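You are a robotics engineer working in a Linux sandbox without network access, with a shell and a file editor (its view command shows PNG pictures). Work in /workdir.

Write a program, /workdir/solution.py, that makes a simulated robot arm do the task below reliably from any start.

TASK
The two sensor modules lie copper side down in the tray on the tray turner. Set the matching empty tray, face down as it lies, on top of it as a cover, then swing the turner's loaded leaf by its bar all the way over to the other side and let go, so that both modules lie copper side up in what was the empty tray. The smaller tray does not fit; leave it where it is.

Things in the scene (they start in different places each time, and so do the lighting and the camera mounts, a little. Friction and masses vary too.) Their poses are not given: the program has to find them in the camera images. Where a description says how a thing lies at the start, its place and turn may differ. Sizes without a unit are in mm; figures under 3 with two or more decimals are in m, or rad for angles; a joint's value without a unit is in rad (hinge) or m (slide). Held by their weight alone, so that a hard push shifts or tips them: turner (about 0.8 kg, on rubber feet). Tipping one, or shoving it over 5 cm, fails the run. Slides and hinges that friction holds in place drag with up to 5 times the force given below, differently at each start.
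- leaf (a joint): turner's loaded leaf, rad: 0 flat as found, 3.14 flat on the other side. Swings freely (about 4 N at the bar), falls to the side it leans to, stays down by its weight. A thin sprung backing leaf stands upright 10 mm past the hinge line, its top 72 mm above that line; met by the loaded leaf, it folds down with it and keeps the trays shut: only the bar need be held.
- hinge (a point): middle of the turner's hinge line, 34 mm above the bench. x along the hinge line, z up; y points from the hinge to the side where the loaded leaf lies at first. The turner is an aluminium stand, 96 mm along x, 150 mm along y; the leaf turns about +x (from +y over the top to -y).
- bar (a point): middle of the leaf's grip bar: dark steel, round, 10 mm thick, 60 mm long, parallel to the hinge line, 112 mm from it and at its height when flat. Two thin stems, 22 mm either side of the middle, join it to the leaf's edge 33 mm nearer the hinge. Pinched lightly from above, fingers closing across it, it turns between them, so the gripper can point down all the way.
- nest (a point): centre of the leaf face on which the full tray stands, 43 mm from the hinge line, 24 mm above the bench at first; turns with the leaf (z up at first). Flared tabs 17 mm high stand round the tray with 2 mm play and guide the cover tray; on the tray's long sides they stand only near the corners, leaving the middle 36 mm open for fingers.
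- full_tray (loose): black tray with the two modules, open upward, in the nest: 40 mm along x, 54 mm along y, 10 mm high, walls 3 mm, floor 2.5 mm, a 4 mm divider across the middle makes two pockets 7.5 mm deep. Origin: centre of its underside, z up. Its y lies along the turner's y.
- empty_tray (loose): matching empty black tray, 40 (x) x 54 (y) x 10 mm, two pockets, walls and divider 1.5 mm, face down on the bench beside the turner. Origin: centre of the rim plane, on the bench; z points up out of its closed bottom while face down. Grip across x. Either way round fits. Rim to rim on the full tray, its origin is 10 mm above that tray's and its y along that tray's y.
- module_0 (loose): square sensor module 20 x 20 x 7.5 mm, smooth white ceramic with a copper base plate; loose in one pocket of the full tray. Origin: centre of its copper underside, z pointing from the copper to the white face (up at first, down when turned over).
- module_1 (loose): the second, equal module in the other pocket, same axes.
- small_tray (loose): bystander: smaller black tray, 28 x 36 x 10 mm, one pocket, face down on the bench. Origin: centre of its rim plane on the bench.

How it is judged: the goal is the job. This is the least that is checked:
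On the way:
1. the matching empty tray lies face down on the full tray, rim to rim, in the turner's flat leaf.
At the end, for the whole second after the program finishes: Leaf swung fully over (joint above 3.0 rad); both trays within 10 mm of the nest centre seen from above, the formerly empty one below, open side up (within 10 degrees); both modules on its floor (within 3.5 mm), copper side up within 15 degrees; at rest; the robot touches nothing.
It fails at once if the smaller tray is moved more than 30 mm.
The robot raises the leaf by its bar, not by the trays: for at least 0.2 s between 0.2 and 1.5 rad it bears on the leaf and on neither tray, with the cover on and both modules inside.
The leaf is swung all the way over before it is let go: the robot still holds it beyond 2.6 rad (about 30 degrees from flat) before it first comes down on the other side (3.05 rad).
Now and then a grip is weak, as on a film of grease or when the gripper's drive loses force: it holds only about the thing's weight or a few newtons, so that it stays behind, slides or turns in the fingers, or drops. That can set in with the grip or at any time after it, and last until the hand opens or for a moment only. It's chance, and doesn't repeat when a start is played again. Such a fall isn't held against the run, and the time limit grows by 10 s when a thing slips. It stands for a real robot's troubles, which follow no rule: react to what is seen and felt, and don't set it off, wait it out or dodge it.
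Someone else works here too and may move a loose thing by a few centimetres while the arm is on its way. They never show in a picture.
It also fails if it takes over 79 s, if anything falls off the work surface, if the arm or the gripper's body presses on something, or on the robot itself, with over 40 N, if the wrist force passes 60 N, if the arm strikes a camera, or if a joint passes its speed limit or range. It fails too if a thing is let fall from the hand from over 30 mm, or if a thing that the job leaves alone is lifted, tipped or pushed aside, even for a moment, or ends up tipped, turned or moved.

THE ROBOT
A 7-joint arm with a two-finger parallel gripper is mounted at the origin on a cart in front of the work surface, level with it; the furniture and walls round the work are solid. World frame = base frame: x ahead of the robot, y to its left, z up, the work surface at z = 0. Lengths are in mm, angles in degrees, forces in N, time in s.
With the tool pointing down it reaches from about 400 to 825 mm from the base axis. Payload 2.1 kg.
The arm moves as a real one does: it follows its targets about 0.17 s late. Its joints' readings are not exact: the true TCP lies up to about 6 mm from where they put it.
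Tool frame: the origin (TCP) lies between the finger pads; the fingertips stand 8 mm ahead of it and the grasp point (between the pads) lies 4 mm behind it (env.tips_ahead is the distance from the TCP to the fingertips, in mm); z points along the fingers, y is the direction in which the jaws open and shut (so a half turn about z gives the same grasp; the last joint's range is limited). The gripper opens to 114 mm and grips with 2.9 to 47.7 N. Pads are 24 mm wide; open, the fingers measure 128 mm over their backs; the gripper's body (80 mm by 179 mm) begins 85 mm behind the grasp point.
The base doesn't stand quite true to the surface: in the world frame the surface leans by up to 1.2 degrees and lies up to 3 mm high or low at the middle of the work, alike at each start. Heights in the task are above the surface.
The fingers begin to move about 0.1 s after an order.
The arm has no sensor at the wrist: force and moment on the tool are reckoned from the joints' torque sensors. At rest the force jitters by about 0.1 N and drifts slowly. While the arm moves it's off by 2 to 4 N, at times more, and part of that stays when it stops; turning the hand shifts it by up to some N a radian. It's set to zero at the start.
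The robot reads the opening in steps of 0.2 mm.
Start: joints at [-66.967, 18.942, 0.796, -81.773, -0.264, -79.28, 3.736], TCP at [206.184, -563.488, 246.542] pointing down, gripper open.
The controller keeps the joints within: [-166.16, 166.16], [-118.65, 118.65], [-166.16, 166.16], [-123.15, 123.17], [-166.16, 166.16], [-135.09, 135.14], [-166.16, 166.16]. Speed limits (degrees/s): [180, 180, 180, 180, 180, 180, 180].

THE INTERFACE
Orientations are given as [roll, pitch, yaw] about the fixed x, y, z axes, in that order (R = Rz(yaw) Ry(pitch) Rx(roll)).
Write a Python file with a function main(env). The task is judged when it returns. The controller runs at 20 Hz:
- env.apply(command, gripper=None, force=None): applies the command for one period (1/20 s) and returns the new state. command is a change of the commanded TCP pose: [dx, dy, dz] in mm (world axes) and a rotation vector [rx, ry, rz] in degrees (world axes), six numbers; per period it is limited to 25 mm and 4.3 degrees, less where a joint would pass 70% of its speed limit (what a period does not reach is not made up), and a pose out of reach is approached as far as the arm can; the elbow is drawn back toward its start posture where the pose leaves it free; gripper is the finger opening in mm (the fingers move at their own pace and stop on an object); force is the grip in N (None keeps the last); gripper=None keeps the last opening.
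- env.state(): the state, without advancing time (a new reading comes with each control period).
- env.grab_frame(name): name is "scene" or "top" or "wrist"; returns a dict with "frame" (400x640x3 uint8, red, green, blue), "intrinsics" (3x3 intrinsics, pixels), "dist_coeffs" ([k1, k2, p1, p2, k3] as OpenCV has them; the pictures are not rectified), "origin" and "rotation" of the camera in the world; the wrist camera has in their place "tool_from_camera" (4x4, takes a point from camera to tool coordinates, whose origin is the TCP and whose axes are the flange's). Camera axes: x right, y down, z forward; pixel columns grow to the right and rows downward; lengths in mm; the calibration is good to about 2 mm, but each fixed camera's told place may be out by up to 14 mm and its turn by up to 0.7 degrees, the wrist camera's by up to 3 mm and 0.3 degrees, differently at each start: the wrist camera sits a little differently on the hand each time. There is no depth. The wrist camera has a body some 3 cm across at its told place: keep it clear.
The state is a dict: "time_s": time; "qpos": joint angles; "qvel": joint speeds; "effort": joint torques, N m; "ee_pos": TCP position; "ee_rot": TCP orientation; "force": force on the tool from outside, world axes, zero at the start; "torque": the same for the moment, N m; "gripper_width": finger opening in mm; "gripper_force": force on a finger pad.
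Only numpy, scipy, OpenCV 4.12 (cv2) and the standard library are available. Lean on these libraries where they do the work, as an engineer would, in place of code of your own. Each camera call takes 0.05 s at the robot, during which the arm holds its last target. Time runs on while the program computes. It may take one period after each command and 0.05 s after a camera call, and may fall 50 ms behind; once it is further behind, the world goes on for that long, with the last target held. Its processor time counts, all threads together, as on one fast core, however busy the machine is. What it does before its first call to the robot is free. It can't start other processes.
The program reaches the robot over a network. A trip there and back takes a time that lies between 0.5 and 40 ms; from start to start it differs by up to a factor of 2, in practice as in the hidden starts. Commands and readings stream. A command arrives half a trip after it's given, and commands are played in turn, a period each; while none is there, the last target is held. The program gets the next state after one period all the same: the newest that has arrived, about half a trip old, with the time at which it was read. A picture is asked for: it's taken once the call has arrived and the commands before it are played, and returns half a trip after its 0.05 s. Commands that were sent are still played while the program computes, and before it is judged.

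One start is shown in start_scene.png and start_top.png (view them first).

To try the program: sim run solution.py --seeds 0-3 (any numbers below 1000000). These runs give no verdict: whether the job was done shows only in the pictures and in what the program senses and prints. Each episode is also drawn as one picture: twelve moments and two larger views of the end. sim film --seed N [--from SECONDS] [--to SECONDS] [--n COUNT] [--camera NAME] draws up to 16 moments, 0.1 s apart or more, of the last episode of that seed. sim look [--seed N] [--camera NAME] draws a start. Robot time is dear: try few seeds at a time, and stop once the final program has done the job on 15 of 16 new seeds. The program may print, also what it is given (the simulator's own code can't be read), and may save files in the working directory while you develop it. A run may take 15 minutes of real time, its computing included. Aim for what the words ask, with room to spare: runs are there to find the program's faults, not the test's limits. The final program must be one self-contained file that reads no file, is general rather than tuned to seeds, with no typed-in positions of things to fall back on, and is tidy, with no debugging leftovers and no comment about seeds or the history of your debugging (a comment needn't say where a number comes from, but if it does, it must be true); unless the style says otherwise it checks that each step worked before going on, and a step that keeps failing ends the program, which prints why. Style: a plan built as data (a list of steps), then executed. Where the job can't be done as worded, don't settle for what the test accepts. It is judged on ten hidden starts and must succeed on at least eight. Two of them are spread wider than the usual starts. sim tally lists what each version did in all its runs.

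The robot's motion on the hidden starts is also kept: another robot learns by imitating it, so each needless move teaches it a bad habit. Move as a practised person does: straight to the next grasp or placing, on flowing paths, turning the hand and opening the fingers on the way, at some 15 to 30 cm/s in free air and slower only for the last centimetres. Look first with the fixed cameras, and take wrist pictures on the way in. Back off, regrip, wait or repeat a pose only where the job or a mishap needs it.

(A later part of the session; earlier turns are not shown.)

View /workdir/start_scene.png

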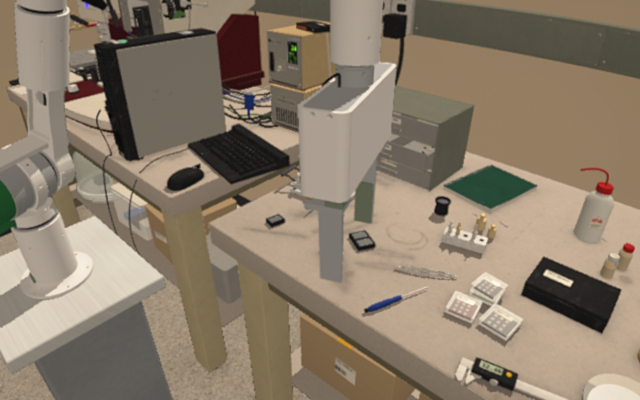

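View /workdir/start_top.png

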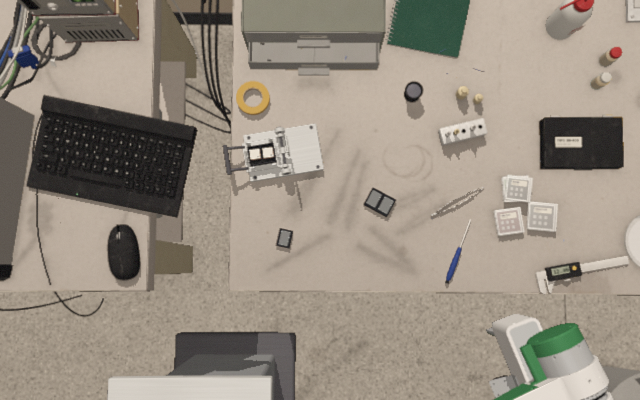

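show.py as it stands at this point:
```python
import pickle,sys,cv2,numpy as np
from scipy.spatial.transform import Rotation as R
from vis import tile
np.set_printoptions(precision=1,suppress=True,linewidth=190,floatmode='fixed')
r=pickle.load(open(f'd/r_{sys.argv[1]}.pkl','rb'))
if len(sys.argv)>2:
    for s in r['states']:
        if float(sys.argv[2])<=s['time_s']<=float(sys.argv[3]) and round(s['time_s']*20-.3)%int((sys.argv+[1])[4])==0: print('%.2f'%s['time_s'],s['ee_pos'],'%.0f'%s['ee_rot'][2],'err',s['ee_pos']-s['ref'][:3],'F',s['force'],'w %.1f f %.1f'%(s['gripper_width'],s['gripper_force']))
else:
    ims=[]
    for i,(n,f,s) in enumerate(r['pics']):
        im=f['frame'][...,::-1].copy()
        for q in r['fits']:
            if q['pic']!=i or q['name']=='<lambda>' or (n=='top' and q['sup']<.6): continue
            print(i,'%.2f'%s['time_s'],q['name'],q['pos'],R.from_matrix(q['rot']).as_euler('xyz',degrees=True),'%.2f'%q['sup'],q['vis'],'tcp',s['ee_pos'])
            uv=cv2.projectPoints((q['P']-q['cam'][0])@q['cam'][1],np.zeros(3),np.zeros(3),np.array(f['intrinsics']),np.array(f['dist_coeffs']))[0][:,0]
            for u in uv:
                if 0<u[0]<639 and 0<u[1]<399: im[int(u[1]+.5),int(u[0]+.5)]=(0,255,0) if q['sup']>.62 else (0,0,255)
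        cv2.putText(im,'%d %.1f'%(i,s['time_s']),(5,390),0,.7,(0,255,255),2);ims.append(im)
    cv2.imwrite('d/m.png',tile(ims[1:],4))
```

```bash
cd /workdir && cat solution.py
```

```bash
cd /workdir && python3 show.py 146979; cat inject.py tail.py t9.py show.py; ls pics | tail -5
```

View /workdir/pics/film_51_403.png

```text
"""Cover the full tray on the tray turner, then swing the loaded leaf over by its bar.

The top camera gives first places, the wrist camera refines them on the way in by
fitting edge models. The job is the list PLAN at the end of the file.
Units: mm, degrees, N, s. Frames of things lie on the surface they stand on, z up.
"""
from collections import namedtuple
from itertools import product

import cv2
import numpy as np
from scipy.spatial.transform import Rotation

cv2.setNumThreads(1)
X, Y, Z = np.eye(3)

# Turner frame: on the bench under the middle of the hinge line.
HINGE_HEIGHT = 34.0
BAR_RADIUS = 112.0
BAR_THICKNESS = 10.0
SEAT = np.array([0.0, 43.0, 34.0])      # middle of the full tray's rim
TURNER_TOP = 46.0                       # highest part but for the backing leaf
BACKING_Y, BACKING_HALF_WIDTH, BACKING_TOP = -10.0, 24.0, 106.0
TRAY_WIDTH, TRAY_LENGTH, TRAY_HEIGHT = 40.0, 54.0, 10.0
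TRAY_LOOK = 0.982                       # a black tray's apparent size over its true size
TURNER_PARTS = np.array([               # boxes standing on the bench: x from, to, y from, to, top
    (-48, 48, -75, 75, 14),             # base plate
    (-30, 30, 0, 79, 24),               # leaf
    (-50, 50, -9, 9, 44),               # hinge
    (-13, 13, 9, 14, 41), (-13, 13, 72, 77, 41),                        # tabs at the tray's ends
    *[(x, x + 5, y, y + 9, 41) for x in (-27, 22) for y in (16, 61)],   # tabs at its corners
    (-25, -19, 75, 110, 37), (19, 25, 75, 110, 37),                     # stems
    (-30, 30, 107, 117, 39),            # bar
    (-BACKING_HALF_WIDTH, BACKING_HALF_WIDTH, -14, -8, BACKING_TOP)], float)

# Hand
COVER_MARGIN, COVER_FORCE = 13.0, 12.0  # opening beyond the tray's size, and grip
COVER_TIP_HEIGHT = 3.8                  # fingertips above the cover's rim
SEATING_GAP = 0.6                       # the cover is aimed this far above the rim, as the arm overshoots
BAR_OPENING, BAR_FORCE = 28.0, 9.0
BAR_DEPTH = 18.0                        # fingertips below the bar's axis
BUMP_FORCE = 6.0
DEPTH_BIAS = 3.1                        # judged by the pads, things look this much too far; found by touch

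# Swing, by the leaf's angle. The turner slides easily, so the hand carries the leaf's weight
# on the way up and presses lightly toward the hinge where it folds the backing leaf.
SWING_TIME = 4.6
SWING_ANGLES = (0, 25, 55, 85, 105, 135, 180)
SWING_LIFT = (0, 2.0, 2.5, 0, 0, 0, 0)      # above the bar's circle, for the give of arm and pads
SWING_PUSH = (0, -1.5, -2, 2, 2, 0, 0)      # force toward the hinge
SWING_GIVE = 1.3                            # mm/s per N of error in that force
LANDING_GAP = 1.5                           # the bar is led this close to its rest

# Motion
PERIOD = 0.05
ARM_LAG = 0.17
EXPOSURE_AGE = 0.054                    # a picture is this much older than the next reading
SPEED, TURN_SPEED, ACCELERATION = 260.0, 68.0, 500.0
WRIST_RANGE = 150.0                     # of the hand's yaw, either way from the arm's bearing
NEAREST_REACH = 430.0
REACH_CENTRE, REACH_HALF_SIZE = (580.0, -150.0), (280.0, 520.0)     # the area searched at first
TRIES = 4


class StepFailed(Exception):
    """A step did not work; the message says why."""


# ---------------------------------------------------------------- geometry

class Pose:
    """A rigid transform; calling it carries points from its frame to the parent's."""

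    def __init__(self, pos=(0, 0, 0), rot=np.eye(3)):
        self.pos, self.rot = np.array(pos, float), np.array(rot, float)

    @classmethod
    def from_rpy(cls, pos, rpy):
        return cls(pos, Rotation.from_euler("xyz", rpy, degrees=True).as_matrix())

    def __call__(self, points):
        return np.asarray(points, float) @ self.rot.T + self.pos

    def __matmul__(self, other):
        return Pose(self(other.pos), self.rot @ other.rot)

    def inverse(self):
        return Pose(-self.pos @ self.rot, self.rot.T)

    def moved(self, step):
        """Shifted by step[:3] and turned about its origin by the rotation vector step[3:]."""
        turn = Rotation.from_rotvec(step[3:], degrees=True).as_matrix()
        return Pose(self.pos + step[:3], turn @ self.rot)

    def step_to(self, other):
        turn = Rotation.from_matrix(other.rot @ self.rot.T).as_rotvec(degrees=True)
        return np.r_[other.pos - self.pos, turn]

    def levelled(self, up_to=180.0):
        """The same pose without its tilt, if that is no more than up_to."""
        return Pose.from_rpy(self.pos, (0, 0, self.yaw)) if self.tilt <= up_to else self

    @property
    def yaw(self):
        return bearing(self.rot[:, 0])

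    @property
    def tilt(self):
        return np.degrees(np.arccos(np.clip(self.rot[2, 2], -1, 1)))


def wrap(angle):
    return (angle + 180) % 360 - 180


def bearing(vector):
    return np.degrees(np.arctan2(vector[1], vector[0]))


def upright(pos, yaw):
    return Pose.from_rpy(pos, (0, 0, yaw))


def spread(shift, height, tilt, turn):
    """Covariance of a pose from standard deviations."""
    return np.diag(np.square([shift, shift, height, tilt, tilt, turn], dtype=float))


def box_corners(xs, ys, zs):
    """All combinations of the coordinates: the corners of a box, or a grid."""
    return np.array(list(product(xs, ys, zs)), float)


# ---------------------------------------------------------------- edge models
# An outline gives, for an eye point in the thing's frame, one row per edge point:
# its place, the direction along the edge, and the direction toward the brighter side.

def line(start, end, bright, spacing=2.5):
    start, end = np.array(start, float), np.array(end, float)
    length = np.linalg.norm(end - start)
    count = max(2, round(length / spacing))
    points = start + np.outer((np.arange(count) + 0.5) / count, end - start)
    return np.hstack([points, np.tile(np.r_[(end - start) / length, bright], (count, 1))])


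def dark_disc(centre, radius):
    angles = np.arange(8) * np.pi / 4
    out = np.c_[np.cos(angles), np.sin(angles), np.zeros(8)]
    return np.hstack([centre + radius * out, np.cross(Z, out), out])


def dark_rod(eye, x_from, x_to, y, z, radius):
    side = np.cross(X, eye - (0, y, z))
    side /= np.linalg.norm(side)
    return np.vstack([line((x_from, y, z) + radius * out, (x_to, y, z) + radius * out, out)
                      for out in (side, -side)])


def rectangle_sides(half_x, half_y):
    """Outward direction, middle and half of each side, the corners left out."""
    for sign in (-1, 1):
        yield sign * X, sign * half_x * X, (half_y - 1.5) * Y
        yield sign * Y, sign * half_y * Y, (half_x - 1.5) * X


def tray_outline(eye, top=TRAY_HEIGHT * Z, size=(TRAY_WIDTH, TRAY_LENGTH), stacked=False):
    """Silhouette of a black tray whose top face is centred on `top`.

    Where it stands on another black tray, its lower edges do not show.
    """
    edges = []
    for out, middle, half in rectangle_sides(*np.multiply(size, TRAY_LOOK / 2)):
        middle = top + middle
        if (eye - middle) @ out > 0:
            if stacked:
                continue
            middle = middle - TRAY_HEIGHT * Z
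        edges.append(line(middle - half, middle + half, out))
    return np.vstack(edges)


COVER_PANELS = np.vstack([line((0, y, TRAY_HEIGHT) + middle - half, (0, y, TRAY_HEIGHT) + middle + half, -out)
                          for y in (-13.45, 13.45) for out, middle, half in rectangle_sides(15.3, 10.2)])
PANEL_POINTS = box_corners(np.linspace(-13, 13, 9), (-20, -16, -11, -7, 7, 11, 16, 20), [TRAY_HEIGHT])
STAND_EDGES = np.vstack(
    [dark_disc((x, y, 13.5), 3.75) for x, y in product((-41.3, 41.3), (-64.1, 64.1))]
    + [line((48 * s, y, 11.2), (48 * s, y + 53, 11.2), -s * X, 4) for s, y in product((-1, 1), (-73, 20))]
    + [line((-46, -75, 11.2), (46, -75, 11.2), Y, 4)])


def cover_outline(eye):
    """The face-down tray: black, with a grey panel over each pocket."""
    return np.vstack([tray_outline(eye), COVER_PANELS])


def stacked_cover_outline(eye):
    return np.vstack([tray_outline(eye, stacked=True), COVER_PANELS])


def small_tray_outline(eye):
    return tray_outline(eye, size=(28, 36))


def full_tray_outline(eye):
    return tray_outline(eye, np.zeros(3))


def stand_outline(eye):
    """What of the turner does not swing: base plate, screws and hinge pin."""
    return np.vstack([STAND_EDGES] + [dark_rod(eye, x, x + 21, 0, HINGE_HEIGHT, 3) for x in (-29, 8)])


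def bar_outline(eye, y=BAR_RADIUS):
    return dark_rod(eye, -28, 28, y, HINGE_HEIGHT, BAR_THICKNESS / 2)


def held_bar_outline(eye):
    """The tips of the bar's two ends, about the bar's middle."""
    edges = []
    for end, angle in product((-1, 1), np.radians(np.linspace(-30, 30, 7))):
        up = -1 if end * eye[0] > 30 else 1
        out = np.array([0, np.sin(angle), up * np.cos(angle)])
        edges.append(np.r_[30 * end * X + BAR_THICKNESS / 2 * out, np.cross(X, out), end * X])
    return np.array(edges)


def unhidden(eye, edges):
    """The edge points that the upright backing leaf does not hide."""
    points = edges[:, :3]
    share = (BACKING_Y - points[:, 1]) / (eye[1] - points[:, 1] + 1e-9)
    x, _, z = (points + share[:, None] * (eye - points)).T
    return edges[~((share > 0) & (np.abs(x) < BACKING_HALF_WIDTH) & (z > TURNER_TOP) & (z < BACKING_TOP + 2))]


def bare_turner_outline(eye):
    return unhidden(eye, np.vstack([stand_outline(eye), bar_outline(eye)]))


def turner_outline(eye):
    return unhidden(eye, np.vstack([stand_outline(eye), bar_outline(eye), tray_outline(eye, SEAT)]))


def pad_outline(width, tips):
    """Tip edge and far edge of both finger pads, in the tool frame."""
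    return np.vstack([edge for y in (-width / 2, width / 2) for edge in (
        line((-10, y, tips), (10, y, tips), Z, 1.5),
        line((-12, y, tips - 2), (-12, y, tips - 38), -X, 1.5))])


# ---------------------------------------------------------------- vision

class Fit(namedtuple("Fit", "pose spread hits visible")):
    """A fitted pose, its covariance, and how many of the visible edge points agree."""

    @property
    def support(self):
        return self.hits / max(self.visible, 50)

    @property
    def good(self):
        return self.support > 0.65 or self.support > 0.52 and self.hits > 60


def sample(image, pixels):
    return cv2.remap(image, pixels.astype(np.float32), None, cv2.INTER_LINEAR)


class View:
    """A one-channel picture with the pose of its camera.

    keep_moving is called during long computations, so that a moving arm is not left waiting.
    """

    def __init__(self, shot, camera, grey=None, keep_moving=lambda: None):
        if grey is None:
            grey = cv2.cvtColor(shot["frame"], cv2.COLOR_RGB2GRAY)
        self.grey = grey.astype(np.float32)
        self.matrix = np.array(shot["intrinsics"], float)
        self.distortion = np.array(shot["dist_coeffs"], float)
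        self.camera, self.keep_moving = camera, keep_moving
        self.clear = np.pad(np.ones(np.subtract(grey.shape, 4), np.float32), 2)

    def project(self, points):
        """Pixels of the points and their derivatives by the points."""
        local = self.camera.inverse()(points)
        # The distortion model would fold points far outside the view back into it.
        local[:, 2] = np.maximum(local[:, 2], 0.45 * np.hypot(local[:, 0], local[:, 1]))
        pixels, slope = cv2.projectPoints(local, np.zeros(3), np.zeros(3), self.matrix, self.distortion)
        return pixels[:, 0], slope[:, 3:6].reshape(-1, 2, 3) @ self.camera.rot.T

    def on_bench(self, pose):
        """The pose slid along its line of sight to the bench and laid flat."""
        eye = self.camera.pos
        return upright(eye + (pose.pos - eye) * eye[2] / (eye[2] - pose.pos[2]), pose.yaw)

    def hide(self, corners):
        """Ignore what lies behind a convex body."""
        hull = cv2.convexHull(np.rint(self.project(corners)[0]).astype(np.int32))
        cv2.fillConvexPoly(self.clear, hull, 0)

    def find_edges(self, pose, edges, reach):
        """Pixel distances from model edges to picture edges, and their derivatives by the pose."""
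        points = pose(edges[:, :3])
        pixels, slope = self.project(points)
        along = np.einsum("nij,nj->ni", slope, edges[:, 3:6] @ pose.rot.T)
        bright = np.einsum("nij,nj->ni", slope, edges[:, 6:] @ pose.rot.T)
        normal = along[:, ::-1] * (1, -1) / np.linalg.norm(along, axis=1, keepdims=True)
        normal *= np.sign((normal * bright).sum(1, keepdims=True))
        offsets = np.arange(-reach - 1.5, reach + 1.6, 0.5)
        rays = pixels[:, None] + offsets[:, None] * normal[:, None]
        profile = sample(self.grey, rays)
        rise = profile[:, 4:] - profile[:, :-4]
        contrast = (rise / (profile[:, 4:] + profile[:, :-4] + 20))[:, 1:-1]
        before, here, after = rise[:, :-2], rise[:, 1:-1], rise[:, 2:]
        offsets = offsets[3:-3]
        peaks = (here >= before) & (here > after) & (here > 6)
        score = peaks * contrast * np.exp(-0.5 * (offsets / reach) ** 2)
        best = np.arange(len(edges)), score.argmax(1)
        bend = np.minimum(before[best] - 2 * here[best] + after[best], -1e-3)
        gaps = offsets[best[1]] + 0.25 * (before[best] - after[best]) / bend
        visible = sample(self.clear, rays).min(1) > 0.5
        found = visible & (score[best] > 0.04)
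        shift = np.einsum("ni,nij->nj", normal, slope)
        jacobian = np.hstack([shift, np.radians(np.cross(points - pose.pos, shift))])
        return gaps[found], jacobian[found], visible.sum()

    def fit(self, outline, guess, doubt, reaches=(6, 3, 2, 2)):
        """Robust Gauss-Newton fit of an outline, with the guess and its covariance as prior."""
        prior, pose, total = np.linalg.inv(doubt), guess, np.zeros(6)
        edges = outline(guess.inverse()(self.camera.pos))
        for reach in reaches:
            gaps, jacobian, visible = self.find_edges(pose, edges, reach)
            step = np.zeros(6)
            for width in np.geomspace(reach, reach / 4, 5):
                weight = (1 + ((gaps - jacobian @ step) / width) ** 2) ** -2
                information = prior + jacobian.T @ (weight[:, None] * jacobian)
                step = np.linalg.solve(information, jacobian.T @ (weight * gaps) - prior @ total)
            total += step
            pose = guess.moved(total)
        hits = np.sum(np.abs(gaps - jacobian @ step) < 0.9)
        return Fit(pose, np.linalg.inv(information), hits, visible)

    def agreement(self, pose, edges):
        """Share of the visible edge points that lie on an edge in the picture."""
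        gaps, _, visible = self.find_edges(pose, edges, 2)
        return np.sum(np.abs(gaps) < 1.5) / max(visible, len(edges) / 3)

    def edge_field(self, corner, cell, size):
        """Edge directions of the picture laid flat on the level plane through `corner`."""
        to_camera = self.camera.rot.T @ np.c_[cell * X, cell * Y, corner - self.camera.pos]
        maps = cv2.initUndistortRectifyMap(self.matrix, self.distortion, np.linalg.inv(to_camera),
< truncated lines 352-798 >
...t.start + 0.42 * descent.duration, watch)
                seen = observe()
                if seen and np.linalg.norm((aim() - arm.goal)[:3]) < 5:
                    steer(0)
                    return self.finish_descent(watch)
                arm.brake()
                stroke, _ = steer(hover)
            arrival = stroke.end + early
        raise StepFailed("the wrist camera gets no steady sight of the target")

    def finish_descent(self, watch=None):
        """Play the rest of the way down; if the hand meets something, stop there and return True."""
        arm, free = self.arm, self.arm.force(8)[2]
        while arm.time < arm.end:
            arm.tick()
            if watch:
                watch()
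            if arm.force(1)[2] - free > BUMP_FORCE:
                arm.trimming = False
                arm.halt(arm.time - ARM_LAG)
                arm.origin[2] = arm.state["ee_pos"][2] + 1
                return True
        return False

    def grip(self, thickness, force):
        arm = self.arm
        arm.fingers(0.0, force)
        for period in range(30):
            before = arm.width
            arm.tick()
            arm.trimming &= period < 2
            if abs(arm.width - before) < 0.5 and period > (2 if arm.state["gripper_force"] > 1 else 8):
                break
        if abs(arm.width - thickness) > 2.5:
            raise StepFailed(f"the fingers closed to {arm.width:.1f} mm instead of {thickness:.0f} mm")

    def release(self, opening):
        arm = self.arm
        arm.fingers(opening)
        for _ in range(20):
            if arm.width > opening - 9:
                break
            arm.tick()
        arm.trimming, self.held = True, None

    def grasp_cover(self):
        """Close the fingers on the cover; returns the grasp and whether it is one for placing."""
        arm = self.arm
        grasp, for_placing = self.choose_grasp()
        yaw = (arm.goal[5] + self.turner.pose.yaw - 90) / 2

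        def aim():
            nonlocal yaw
            frame = self.cover.pose.levelled(5) @ grasp.frame()
            goals = [arm.goal_for(frame @ upright(arm.tips * Z, turn) @ DOWN) for turn in (0, 180)]
            goal = min(goals, key=lambda goal: (abs(goal[5] - bearing(goal)) > WRIST_RANGE, abs(goal[5] - yaw)))
            yaw = goal[5]
            return goal

        def observe():
            nonlocal grasp, for_placing
            view, _ = arm.look()
            seen = self.see_cover(view)
            cover = self.cover.pose
            if not for_placing or self.room_for(grasp, cover) < 2 or self.room_to_lift(cover) < 3:
                grasp, for_placing = self.choose_grasp()
            arm.fingers(grasp.size + COVER_MARGIN)
            return seen

        far = np.linalg.norm((aim() - arm.goal)[:2]) > 200
        way, looks = (TO_COVER_FROM_AFAR, (0.55, 0.8)) if far else (TO_COVER, ())
        bumped = self.approach(way, aim, observe, looks)
        if bumped and arm.goal[2] - aim()[2] > 4:
            raise StepFailed("the fingers met something on the way down to the tray")
        self.grip(grasp.size, COVER_FORCE)
        self.held, self.picked_at = arm.tool.inverse() @ self.cover.pose, arm.goal
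        return grasp, for_placing

    # -- steps

    def survey(self):
        """Find the turner and both loose trays in the top camera's picture."""
        shot = self.env.grab_frame("top")
        view = View(shot, Pose.from_rpy(shot["origin"], shot["rotation"]))
        doubt = spread(10, 20, 0.3, 10)
        fit = view.search(turner_outline, np.r_[REACH_CENTRE, 0], REACH_HALF_SIZE,
                          np.arange(-180, 180, 6.0), doubt, 4.0)
        if not fit.good:
            raise StepFailed("the top camera does not show the turner")
        self.turner = Thing(view.on_bench(fit.pose), spread(10, 5, 0.7, 2))
        view.hide(fit.pose(box_corners((-48, 48), (-75, 80), (0, HINGE_HEIGHT))))
        fit = view.search(cover_outline, self.turner.pose.pos, 380, np.arange(-90, 90, 12.0), doubt)
        if not fit.good:
            raise StepFailed("the top camera does not show the matching tray")
        self.cover = Thing(view.on_bench(fit.pose), spread(10, 5, 0.7, 3))
        view.hide(fit.pose(box_corners((-22, 22), (-29, 29), (0, TRAY_HEIGHT))))
        fit = view.search(small_tray_outline, self.cover.pose.pos, 150, np.arange(-90, 90, 15.0), doubt)
        if fit.support > 0.75:
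            x, y, _ = self.turner.pose.inverse()(view.on_bench(fit.pose).pos)
            self.obstacles = np.vstack([TURNER_PARTS, (x - 25, x + 25, y - 25, y + 25, TRAY_HEIGHT)])

    def pick_cover(self):
        """Grip the cover across its width, first dragging it out if the turner is in the way."""
        arm = self.arm
        grasp, for_placing = self.grasp_cover()
        if not for_placing:
            shift = self.free_spot(grasp)
            arm.move(np.r_[shift, 0, 0, 0], 0.8 + np.linalg.norm(shift) / 120)
            arm.run()
            self.cover = Thing(arm.tool @ self.held, spread(5, 1, 0.7, 3))
            self.release(grasp.size + COVER_MARGIN)
            if not self.grasp_cover()[1]:
                raise StepFailed("the tray still lies too close to the turner")

    def set_cover(self):
        """Carry the cover to the nest and let go of it rim to rim on the full tray."""
        arm = self.arm

        def aim():
            seat = (self.turner.pose @ self.seat).levelled()
            cover = (DOWN @ self.held).levelled(4)
            seated = seat @ upright(SEATING_GAP * Z, 180 * (cover.yaw < 0))
            return arm.goal_for(seated @ cover.inverse() @ DOWN)

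        def observe():
            view, tool = arm.look()
            self.see_held_cover(view, tool)
            seen = self.see_turner(view)
            if seen:
                self.see_seat(view)
            return seen

        def check_grip():
            if abs(arm.width - TRAY_WIDTH) > 3:
                raise StepFailed("the tray slipped out of the fingers")

        arm.trimming = True
        looks = (share for share in (0.3, 0.55, 0.72) if share == 0.55 or not self.turner_seen)
        if self.approach(TO_SEAT, aim, observe, looks, check_grip) and arm.goal[2] - aim()[2] > 4:
            arm.move(12 * VERTICAL)
            arm.run(watch=check_grip)
            raise StepFailed("the tray caught on the nest")
        self.cover = Thing(self.turner.pose @ self.seat, spread(3, 3, 3, 3))
        self.release(TRAY_WIDTH + COVER_MARGIN)

    def grip_bar(self):
        """Pinch the bar, checking on the way that the cover is seated."""
        arm = self.arm
        # Far out, the hand leans back to keep its body and camera off what stands behind the turner.
        lean = np.interp(self.turner.pose.pos[0], (570, 650), (0, 12))
        seated = []

        def aim():
            bar = Pose.from_rpy(self.turner.pose((0, BAR_RADIUS, HINGE_HEIGHT)), (0, -lean, self.turner.pose.yaw))
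            return arm.goal_for(bar @ Pose((arm.tips - BAR_DEPTH) * Z) @ DOWN)

        def observe():
            view, _ = arm.look()
            arm.fingers(BAR_OPENING)
            seen = self.turner.track(view, bare_turner_outline, np.arange(-6, 7, 3.0), 30)
            seated.append(self.cover_is_seated(view))
            if len(seated) > 1 and not any(seated):
                raise StepFailed("the cover is not seated on the full tray")
            return seen

        if self.approach(TO_BAR, aim, observe, [0.4]):
            raise StepFailed("the fingers met something on the way down to the bar")
        self.grip(BAR_THICKNESS, BAR_FORCE)

    def swing_leaf(self):
        """Lead the bar over the hinge and down to just above its rest on the other side."""
        arm, frame = self.arm, self.turner.pose.rot
        unloaded = arm.force(6)
        hand_from_bar = arm.tool.pos - self.turner.pose((0, BAR_RADIUS, HINGE_HEIGHT))
        sweep = np.pi - LANDING_GAP / BAR_RADIUS

        def arc(share):
            angle = sweep * share
            lift = np.interp(np.degrees(angle), SWING_ANGLES, SWING_LIFT)
            return np.r_[frame @ (0, BAR_RADIUS * (np.cos(angle) - 1), BAR_RADIUS * np.sin(angle) + lift), 0, 0, 0]

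        arm.move(np.r_[arm.tool.pos - arm.goal[:3], 0, 0, 0], 1.0)
        swing = arm.add(Stroke(arm.time - 0.3, SWING_TIME, arc))

        def angle_now():
            return sweep * ease((arm.time - ARM_LAG - swing.start) / swing.duration)

        def follow_bar():
            """Check the grip and, on the way down, yield sideways to the bar."""
            angle = angle_now()
            if arm.width < BAR_THICKNESS - 4:
                raise StepFailed(f"the bar slipped out of the fingers at {np.degrees(angle):.0f} degrees")
            strain = (arm.tool.pos - arm.at(arm.time - ARM_LAG)[:3]) @ frame[:, 1]
            arm.origin[:3] += 0.12 * min(np.cos(angle), 0) ** 2 * strain * frame[:, 1]

        given = 0.0
        while arm.time < swing.start + 0.75 * swing.duration:
            arm.tick()
            follow_bar()
            angle = angle_now()
            push = (arm.force(2) - unloaded) @ frame @ (0, np.cos(angle), np.sin(angle))
            excess = np.clip(push - np.interp(np.degrees(angle), SWING_ANGLES, SWING_PUSH), -8, 8)
            step = np.clip(given + SWING_GIVE * excess * np.sin(angle) * PERIOD, -8, 8) - given
            arm.origin[2] += step
            given += step

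        # The bar creeps along the pads as it turns, so its place there decides the landing height.
        view, tool = arm.look()
        bar = view.fit(held_bar_outline, Pose(tool.pos - hand_from_bar, frame),
                       spread(2, 7, 0.01, 0.01), (12, 6, 3, 2))
        if bar.hits >= 10:
            hand_from_bar = tool.pos - bar.pose.pos
        rest = self.turner.pose((0, -BAR_RADIUS, HINGE_HEIGHT + LANDING_GAP)) + hand_from_bar
        arm.move((rest[2] - arm.goal[2]) * VERTICAL, swing.end - arm.time)
        arm.run(swing.start + 0.86 * swing.duration, follow_bar)
        self.finish_descent(follow_bar)

    def let_go(self):
        """Open the fingers, rise clear and check that the leaf lies swung over."""
        arm = self.arm
        self.release(BAR_OPENING)
        arm.move(55 * VERTICAL, 0.8)
        arm.run(arm.end - 0.3)
        arm.fingers(2 * BAR_OPENING)
        arm.run()
        if self.see_leaf(arm.look()[0]) != -1:
            raise StepFailed("the leaf is not seen lying on the other side")

    # -- recoveries; the find_ ones return the name of the step to go on with, or None if all is done

    def lookouts(self, place):
        """Wrist views of a place: from just above where the hand is, then from higher up."""
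        arm = self.arm
        arm.brake()
        self.release(arm.opening or max(arm.width + COVER_MARGIN, BAR_OPENING))
        floor = self.turner.pose.pos[2] + arm.tips
        arm.move(max(floor + TURNER_TOP + 14 - arm.goal[2], 0) * VERTICAL)
        arm.run(arm.end - 0.2)
        arm.fingers(TRAY_LENGTH + COVER_MARGIN)
        arm.run()
        yield arm.look()[0]
        for height, back in ((BACKING_TOP + 30, 30), (220, 70)):
            goal = arm.goal * (1, 1, 1, 0, 0, 1)
            goal[:3] = upright((*place[:2], floor + height), goal[5])(-back * X)
            self.travel(goal, 45)
            arm.run()
            yield arm.look()[0]

    def put_back(self):
        """Lower a badly held cover where it was picked up, rather than drop it."""
        arm = self.arm
        arm.move(30 * VERTICAL)
        arm.run(arm.end)
        self.travel(self.picked_at + 85 * VERTICAL, 50)
        arm.run(arm.end)
        arm.move(-85 * VERTICAL, 2.5)
        self.finish_descent()

    def find_cover(self):
        """After a mishap with the cover: it may be in the hand, on the bench or on the turner."""
        arm = self.arm
        if self.held and arm.width > TRAY_WIDTH - 2:
            arm.brake()
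            arm.run()
        if self.held and abs(arm.width - TRAY_WIDTH) < 2:
            try:
                self.see_held_cover(*arm.look())
                return "set cover"
            except StepFailed:
                self.put_back()
        place = (arm.tool @ self.held if self.held else self.cover.pose).pos
        for view in self.lookouts(place):
            self.turner.track(view, bare_turner_outline)
            if self.cover_is_seated(view):
                return "grip bar"
            fits = [view.search(cover_outline, np.r_[place[:2], self.turner.pose.pos[2] + height], 130,
                                np.arange(-90, 90, 12.0), doubt)
                    for height, doubt in ((0, spread(10, 1, 0.7, 10)), (15, spread(10, 10, 15, 10)),
                                          (38, spread(10, 10, 15, 10)))]
            fits = [fit for fit in fits if fit.good and shows_cover(view, fit.pose)]
            if fits:
                fit = fits[0] if fits[0].support > 0.85 else max(fits, key=lambda fit: fit.support)
                self.cover = Thing(fit.pose, fit.spread)
                return "pick cover"
        raise StepFailed("the matching tray is nowhere to be seen lying face down")

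    def find_leaf(self):
        """After a mishap with the bar: the leaf has fallen to one side or the other."""
        for view in self.lookouts(self.turner.pose.pos):
            side = self.see_leaf(view)
            if side == -1:
                return None
            if side == 1:
                return "grip bar" if self.cover_is_seated(view) else self.find_cover()
        raise StepFailed("the leaf is not seen lying flat on either side")


Step = namedtuple("Step", "name action recovery")

PLAN = [
    Step("survey", Job.survey, lambda job: "survey"),
    Step("pick cover", Job.pick_cover, Job.find_cover),
    Step("set cover", Job.set_cover, Job.find_cover),
    Step("grip bar", Job.grip_bar, Job.find_leaf),
    Step("swing leaf", Job.swing_leaf, Job.find_leaf),
    Step("let go", Job.let_go, Job.find_leaf),
]


def execute(plan, job):
    """Run the steps in turn; after a failure, go on with the step that its recovery names."""
    names = [step.name for step in plan] + [None]
    failures = dict.fromkeys(names, 0)
    index = 0
    while index < len(plan):
        step = plan[index]
        print(f"{job.arm.state['time_s']:5.1f} s  {step.name}")
        try:
            step.action(job)
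            index += 1
        except StepFailed as failure:
            print(f"{job.arm.state['time_s']:5.1f} s  {step.name} failed: {failure}")
            failures[step.name] += 1
            if failures[step.name] >= TRIES:
                raise StepFailed(f"'{step.name}' failed {TRIES} times, last because {failure}")
            index = names.index(step.recovery(job))


def main(env):
    job = Job(env)
    try:
        execute(PLAN, job)
        print("Done: the leaf lies swung over.")
    except StepFailed as failure:
        job.arm.brake()
        job.arm.run()
        print(f"Giving up: {failure}.")
```

```text
0 0.07 turner_outline [ 637.6 -287.3  -13.3] [0.1 0.0 8.3] 0.84 253 tcp [ 208.0 -561.2  244.5]
0 0.07 cover_outline [ 460.5 -327.6   12.0] [  0.0   0.0 -11.0] 1.00 142 tcp [ 208.0 -561.2  244.5]
1 1.94 turner_outline [ 632.1 -281.4   -4.0] [-0.1  0.3  7.9] 0.59 111 tcp [ 351.0 -429.2  242.5]
1 1.94 turner_outline [ 632.1 -281.4   -4.0] [-0.1  0.3  7.9] 0.59 111 tcp [ 351.0 -429.2  242.5]
1 1.94 turner_outline [ 656.5 -280.0    5.6] [ 0.2 -0.0  8.4] 0.18 147 tcp [ 351.0 -429.2  242.5]
1 1.94 cover_outline [ 455.4 -323.0    0.9] [  0.1   0.0 -11.3] 1.00 86 tcp [ 351.0 -429.2  242.5]
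2 2.52 turner_outline [ 631.5 -280.1   -4.5] [-0.0  0.2  7.9] 0.64 89 tcp [ 444.7 -341.9  165.7]
2 2.52 turner_outline [ 631.6 -280.1   -4.4] [ 0.0 -0.1  7.9] 0.64 89 tcp [ 444.7 -341.9  165.7]
2 2.52 turner_outline [ 635.9 -302.3   -3.8] [-0.0  0.0  5.3] 0.19 139 tcp [ 444.7 -341.9  165.7]
2 2.52 cover_outline [ 462.6 -323.3    0.7] [  0.1   0.0 -12.2] 0.51 142 tcp [ 444.7 -341.9  165.7]
2 2.52 cover_outline [ 467.8 -297.8    2.6] [ -0.1   0.2 -11.3] 0.99 142 tcp [ 444.7 -341.9  165.7]
2 2.52 cover_outline [ 462.6 -323.5    1.2] [ -0.0  -0.0 -12.3] 0.51 142 tcp [ 444.7 -341.9  165.7]
3 2.90 turner_outline [ 632.7 -278.2   -2.7] [0.0 0.3 7.8] 0.60 123 tcp [ 455.2 -322.7   98.6]
3 2.90 turner_outline [ 632.8 -278.2   -2.6] [0.1 0.2 7.8] 0.61 122 tcp [ 455.2 -322.7   98.6]
3 2.90 turner_outline [ 640.5 -277.0   -2.7] [-0.1  0.1  8.2] 0.32 121 tcp [ 455.2 -322.7   98.6]
3 2.90 cover_outline [ 469.7 -295.0    2.2] [ -0.0   0.2 -11.3] 1.00 142 tcp [ 455.2 -322.7   98.6]
4 3.68 turner_outline [ 632.3 -278.5   -3.2] [0.3 0.2 8.0] 0.61 115 tcp [ 469.5 -295.5   47.4]
4 3.68 turner_outline [ 632.4 -278.5   -3.2] [0.1 0.0 8.0] 0.60 115 tcp [ 469.5 -295.5   47.4]
4 3.68 turner_outline [ 640.6 -277.2   -2.6] [ 0.0 -0.1  8.2] 0.35 120 tcp [ 469.5 -295.5   47.4]
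4 3.68 cover_outline [ 469.9 -295.1    0.8] [  0.2   0.3 -11.3] 1.00 142 tcp [ 469.5 -295.5   47.4]
5 5.62 cover_outline [ 550.6 -265.8   55.9] [-0.0  0.0 -1.6] 1.00 112 tcp [ 563.5 -261.5   67.2]
5 5.62 turner_outline [ 630.2 -278.5   -2.7] [0.5 0.2 7.8] 0.69 139 tcp [ 563.5 -261.5   67.2]
5 5.62 full_tray_outline [ 624.4 -235.8   31.7] [0.5 0.2 7.9] 0.62 35 tcp [ 563.5 -261.5   67.2]
6 5.95 cover_outline [ 613.6 -241.5   56.1] [-0.1 -0.3  5.9] 0.15 115 tcp [ 619.6 -238.7   67.0]
6 5.95 cover_outline [ 619.8 -241.7   49.9] [11.2 -7.5  7.8] 0.53 120 tcp [ 619.6 -238.7   67.0]
6 5.95 turner_outline [ 627.4 -278.2   -1.4] [1.0 0.3 7.7] 0.86 138 tcp [ 619.6 -238.7   67.0]
6 5.95 full_tray_outline [ 621.9 -235.7   33.4] [1.0 0.3 7.8] 0.00 0 tcp [ 619.6 -238.7   67.0]
7 7.03 bare_turner_outline [ 629.2 -278.1   -1.0] [1.0 0.5 7.8] 0.91 159 tcp [ 623.3 -235.5   66.4]
7 7.03 stacked_cover_outline [ 624.3 -238.6   30.9] [-1.0  0.6  9.1] 0.48 127 tcp [ 623.3 -235.5   66.4]
7 7.03 stacked_cover_outline [ 624.3 -238.6   30.9] [-1.0  0.6  9.1] 0.48 127 tcp [ 623.3 -235.5   66.4]
7 7.03 cover_outline [ 624.0 -230.7   -0.9] [-0.0  0.0  2.8] 0.24 142 tcp [ 623.3 -235.5   66.4]
7 7.03 cover_outline [ 547.2 -252.2   -0.9] [ 0.0 -0.0 13.2] 0.67 115 tcp [ 623.3 -235.5   66.4]
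7 7.03 cover_outline [ 623.8 -256.7   -1.1] [0.2 0.0 7.2] 0.45 142 tcp [ 623.3 -235.5   66.4]
7 7.03 cover_outline [ 613.7 -202.9   -1.0] [ 0.0  0.0 14.9] 0.26 142 tcp [ 623.3 -235.5   66.4]
7 7.03 cover_outline [ 623.5 -236.0   23.4] [1.7 1.7 7.9] 0.72 142 tcp [ 623.3 -235.5   66.4]
7 7.03 cover_outline [ 623.5 -212.2   29.1] [ -0.6 -10.0   1.7] 0.46 142 tcp [ 623.3 -235.5   66.4]
7 7.03 cover_outline [ 622.6 -175.7    6.9] [ 6.4 -2.1  6.0] 0.39 142 tcp [ 623.3 -235.5   66.4]
7 7.03 cover_outline [ 624.3 -256.9    3.5] [11.0 30.9 10.2] 0.44 142 tcp [ 623.3 -235.5   66.4]
7 7.03 cover_outline [ 623.6 -236.1   24.0] [1.4 1.2 7.7] 0.68 142 tcp [ 623.3 -235.5   66.4]
7 7.03 cover_outline [ 627.5 -265.7   31.3] [-13.8   7.9   7.7] 0.47 142 tcp [ 623.3 -235.5   66.4]
7 7.03 cover_outline [ 624.0 -213.6   32.2] [-3.8 -9.6  2.3] 0.46 142 tcp [ 623.3 -235.5   66.4]
7 7.03 cover_outline [ 620.4 -265.7   30.4] [ 5.6 -7.7  5.7] 0.39 142 tcp [ 623.3 -235.5   66.4]
8 8.47 bare_turner_outline [ 628.5 -278.3   -1.2] [1.0 0.4 7.8] 0.77 183 tcp [ 624.6 -205.5  142.7]
8 8.47 stacked_cover_outline [ 623.3 -237.9   31.5] [-0.2  0.4  8.9] 0.64 127 tcp [ 624.6 -205.5  142.7]
8 8.47 stacked_cover_outline [ 623.3 -237.9   31.5] [-0.2  0.4  8.9] 0.64 127 tcp [ 624.6 -205.5  142.7]
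8 8.47 cover_outline [ 623.6 -233.1   -1.1] [ 0.0 -0.0  8.1] 0.32 142 tcp [ 624.6 -205.5  142.7]
8 8.47 cover_outline [ 546.6 -252.8   -0.9] [ 0.0 -0.0 13.2] 0.64 142 tcp [ 624.6 -205.5  142.7]
8 8.47 cover_outline [ 623.8 -260.5   -1.2] [0.0 0.0 6.9] 0.27 142 tcp [ 624.6 -205.5  142.7]
8 8.47 cover_outline [ 622.8 -278.0   -1.3] [ -0.0   0.0 -82.2] 0.47 142 tcp [ 624.6 -205.5  142.7]
8 8.47 cover_outline [ 622.9 -236.2   21.9] [0.5 0.4 7.8] 0.88 142 tcp [ 624.6 -205.5  142.7]
8 8.47 cover_outline [ 547.4 -253.1    4.8] [ 2.6 13.3 13.3] 0.63 142 tcp [ 624.6 -205.5  142.7]
8 8.47 cover_outline [ 623.8 -214.3   29.5] [-13.9 -10.0   3.6] 0.43 142 tcp [ 624.6 -205.5  142.7]
8 8.47 cover_outline [ 622.9 -276.5    1.7] [  1.4   9.2 -82.0] 0.49 142 tcp [ 624.6 -205.5  142.7]
8 8.47 cover_outline [ 623.0 -236.3   23.0] [0.7 0.2 7.9] 0.87 142 tcp [ 624.6 -205.5  142.7]
8 8.47 cover_outline [ 624.0 -215.2   37.8] [-12.0 -11.5   4.0] 0.48 142 tcp [ 624.6 -205.5  142.7]
8 8.47 cover_outline [ 629.8 -271.4   37.7] [-46.6  -5.9  15.5] 0.27 142 tcp [ 624.6 -205.5  142.7]
8 8.47 cover_outline [ 616.0 -237.5   22.4] [ -2.2 -11.0   4.8] 0.49 142 tcp [ 624.6 -205.5  142.7]
9 9.95 bare_turner_outline [ 627.8 -278.8   -1.3] [0.9 0.4 7.8] 0.82 183 tcp [ 619.0 -166.4  227.0]
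9 9.95 stacked_cover_outline [ 622.3 -236.3   31.7] [1.3 0.2 8.2] 0.80 142 tcp [ 619.0 -166.4  227.0]
9 9.95 stacked_cover_outline [ 622.3 -236.3   31.7] [1.3 0.2 8.2] 0.80 142 tcp [ 619.0 -166.4  227.0]
10 11.03 bare_turner_outline [ 626.9 -278.9   -1.3] [0.9 0.3 7.5] 0.69 183 tcp [ 618.7 -167.4  228.1]
10 11.03 stacked_cover_outline [ 622.5 -235.9   32.3] [1.5 0.2 7.7] 0.82 122 tcp [ 618.7 -167.4  228.1]
10 11.03 stacked_cover_outline [ 622.5 -235.9   32.3] [1.5 0.2 7.7] 0.82 122 tcp [ 618.7 -167.4  228.1]
11 12.36 bare_turner_outline [ 626.5 -280.4    0.3] [0.8 0.2 7.6] 0.84 135 tcp [ 614.8 -168.8   88.7]
11 12.36 stacked_cover_outline [ 623.2 -234.9   33.3] [ 1.8 -0.2  7.9] 0.74 92 tcp [ 614.8 -168.8   88.7]
11 12.36 stacked_cover_outline [ 623.2 -234.9   33.3] [ 1.8 -0.2  7.9] 0.74 92 tcp [ 614.8 -168.8   88.7]
12 12.99 bare_turner_outline [ 626.6 -280.3   -0.6] [0.7 0.1 7.7] 0.81 139 tcp [ 612.3 -169.4   51.3]
12 12.99 stacked_cover_outline [ 618.5 -235.9   34.2] [-0.7 -0.3  8.9] 0.18 89 tcp [ 612.3 -169.4   51.3]
12 12.99 stacked_cover_outline [ 618.5 -235.9   34.2] [-0.7 -0.3  8.9] 0.18 89 tcp [ 612.3 -169.4   51.3]
13 17.23 held_bar_outline [ 640.4 -382.1   77.9] [0.7 0.1 7.7] 0.28 14 tcp [ 640.4 -384.7   61.2]
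14 19.61 outline [ 628.9 -280.9   -1.0] [ 0.7 -0.2  6.2] 0.69 149 tcp [ 642.1 -393.1   76.4]
14 19.61 outline [ 620.8 -282.2   -1.1] [0.0 0.1 6.3] 0.36 149 tcp [ 642.1 -393.1   76.4]

# test harness: FAULTS maps a start (by tag) to an induced loss of grip
_tick = Arm.tick
_job = []
_init0 = Job.__init__
def _i(s, e):
    _init0(s, e); _job.append(s)
Job.__init__ = _i
_f = dict(t=None)
def tick2(self, lead=0.0):
    j = _job[0]; keep = self.opening
    if j.turner is not None and _f['t'] is None and self.opening == 0:
        p = j.turner.pose.inverse()(self.tool.pos); kind, v = FAULT
        if kind == "cover" and j.held and p[2] > 55 and np.hypot(p[0], p[1] - 43) < v or kind == 'bar' and self.width < 12 and p[2] > 30 and np.degrees(np.arctan2(p[2] - 24, p[1])) > v:
            _f['t'] = self.time; print('INJECT', FAULT, p)
    if _f['t'] is not None and self.time < _f['t'] + (0.15 if FAULT[0] == 'cover' else 1.1) and keep == 0: self.opening = 44 if FAULT[0] == 'cover' else 110
    _tick(self, lead); self.opening = keep
Arm.tick = tick2


_main = main
def main(env):
    import pickle, traceback
    np.set_printoptions(precision=2, suppress=True, linewidth=170)
    rec = dict(states=[], pics=[], fits=[], jobs=[])
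    class W:
        tips_ahead = env.tips_ahead
        def state(s): return env.state()
        def apply(s, c, gripper=None, force=None):
            st = env.apply(c, gripper=gripper, force=force); a = rec['job'].arm
            rec['states'].append(dict(st, ref=a.at(a.time + PERIOD - ARM_LAG), trim=a.trim.copy(), cmd=np.array(c), g=gripper)); return st
        def grab_frame(s, n):
            f = env.grab_frame(n); rec['pics'].append((n, f, env.state())); return f
    init, fit = Job.__init__, View.fit
    def i2(s, e): rec['job'] = s; init(s, e)
    def f2(s, outline, *a, **k):
        r = fit(s, outline, *a, **k)
        e = outline(r.pose.inverse()(s.camera.pos))
        rec['fits'].append(dict(pic=len(rec['pics']) - 1, name=getattr(outline, '__name__', '?'), pos=r.pose.pos, rot=r.pose.rot, sup=r.support, vis=r.visible,
            cam=(s.camera.pos, s.camera.rot), P=r.pose(e[:, :3])))
        return r
    Job.__init__, View.fit = i2, f2
    try: _main(W())
    except Exception: traceback.print_exc(file=__import__('sys').stdout)
    j = rec.pop('job'); rec['pad'] = j.arm.pad_fit.pose.pos
    tag = '%d' % abs(sum(rec['pics'][0][1]['origin']) * 100)
    print('tag', tag, 'pad', rec['pad'])
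    pickle.dump(rec, open('/workdir/d/r_%s.pkl' % tag, 'wb'))

_cs = Job.cover_is_seated
def _cs2(self, view):
    seat = self.turner.pose @ self.seat; e = seat.inverse() @ view.fit(stacked_cover_outline, seat, spread(2, 1.5, 2, 2)).pose
    r = _cs(self, view)
    if not r or not hasattr(self, '_p'): print('   seated', r, e.pos, '%.1f' % e.tilt)
    self._p = 1
    return r
Job.cover_is_seated = _cs2
_sl = Job.see_leaf
def _sl2(self, view):
    a = self.turner.pose; r = _sl(self, view); print('   leaf', r, 'turner shift', self.turner.pose.pos - a.pos, '%.1f' % (self.turner.pose.yaw - a.yaw)); return r
Job.see_leaf = _sl2
from solution import *
import pickle,glob
G=np.array([(x,s*y,10) for x in np.linspace(-13,13,9) for y in (7,11,16,20) for s in(-1,1)],float)
A={'cover':[],'bare':[]}
for fn in glob.glob('d/r_*.pkl'):
  if '150498' in fn or '147640' in fn: continue
  r=pickle.load(open(fn,'rb'))
  for q in r['fits']:
    if q['pic']==0: continue
    v=View(r['pics'][q['pic']][1],Pose(*q['cam']));P=Pose(q['pos'],q['rot']);w=r['pics'][q['pic']][2]['gripper_width']
    def m(P):
        uv=v.project(P(G))[0][None];g=sample(v.grey,uv)[sample(v.clear,uv)>.5]
        if len(g)<20: return None
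        lo,hi=np.percentile(g,(12,88));return lo/hi,v.agreement(P,COVER_PANELS),np.linalg.norm(v.camera.pos-P.pos)
    if q['name'].endswith('cover_outline') and q['sup']>.6 and q['vis']>90: A['cover'].append(m(P))
    if q['name']=='turner_outline' and q['sup']>.7 and w>45:
        g=v.fit(stacked_cover_outline,P@Pose(SEAT),spread(2,1.5,2,2));A['bare'].append(m(g.pose))
np.set_printoptions(precision=2,suppress=True)
for k,a in A.items():
    a=np.array([x for x in a if x]);print(k,len(a));print(np.percentile(a,[0,2,10,50,90,100],axis=0))
    print(a[np.argsort(a[:,0] if k=='cover' else -a[:,1])[:10]])
import pickle,sys,cv2,numpy as np
from scipy.spatial.transform import Rotation as R
from vis import tile
np.set_printoptions(precision=1,suppress=True,linewidth=190,floatmode='fixed')
r=pickle.load(open(f'd/r_{sys.argv[1]}.pkl','rb'))
if len(sys.argv)>2:
    for s in r['states']:
        if float(sys.argv[2])<=s['time_s']<=float(sys.argv[3]) and round(s['time_s']*20-.3)%int((sys.argv+[1])[4])==0: print('%.2f'%s['time_s'],s['ee_pos'],'%.0f'%s['ee_rot'][2],'err',s['ee_pos']-s['ref'][:3],'F',s['force'],'w %.1f f %.1f'%(s['gripper_width'],s['gripper_force']))
else:
    ims=[]
    for i,(n,f,s) in enumerate(r['pics']):
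        im=f['frame'][...,::-1].copy()
        for q in r['fits']:
            if q['pic']!=i or q['name']=='<lambda>' or (n=='top' and q['sup']<.6): continue
            print(i,'%.2f'%s['time_s'],q['name'],q['pos'],R.from_matrix(q['rot']).as_euler('xyz',degrees=True),'%.2f'%q['sup'],q['vis'],'tcp',s['ee_pos'])
            uv=cv2.projectPoints((q['P']-q['cam'][0])@q['cam'][1],np.zeros(3),np.zeros(3),np.array(f['intrinsics']),np.array(f['dist_coeffs']))[0][:,0]
            for u in uv:
                if 0<u[0]<639 and 0<u[1]<399: im[int(u[1]+.5),int(u[0]+.5)]=(0,255,0) if q['sup']>.62 else (0,0,255)
        cv2.putText(im,'%d %.1f'%(i,s['time_s']),(5,390),0,.7,(0,255,255),2);ims.append(im)
    cv2.imwrite('d/m.png',tile(ims[1:],4))
look_99.png
part_0_0.png
part_1_0.png
part_2_0.png
part_3_408.png
```

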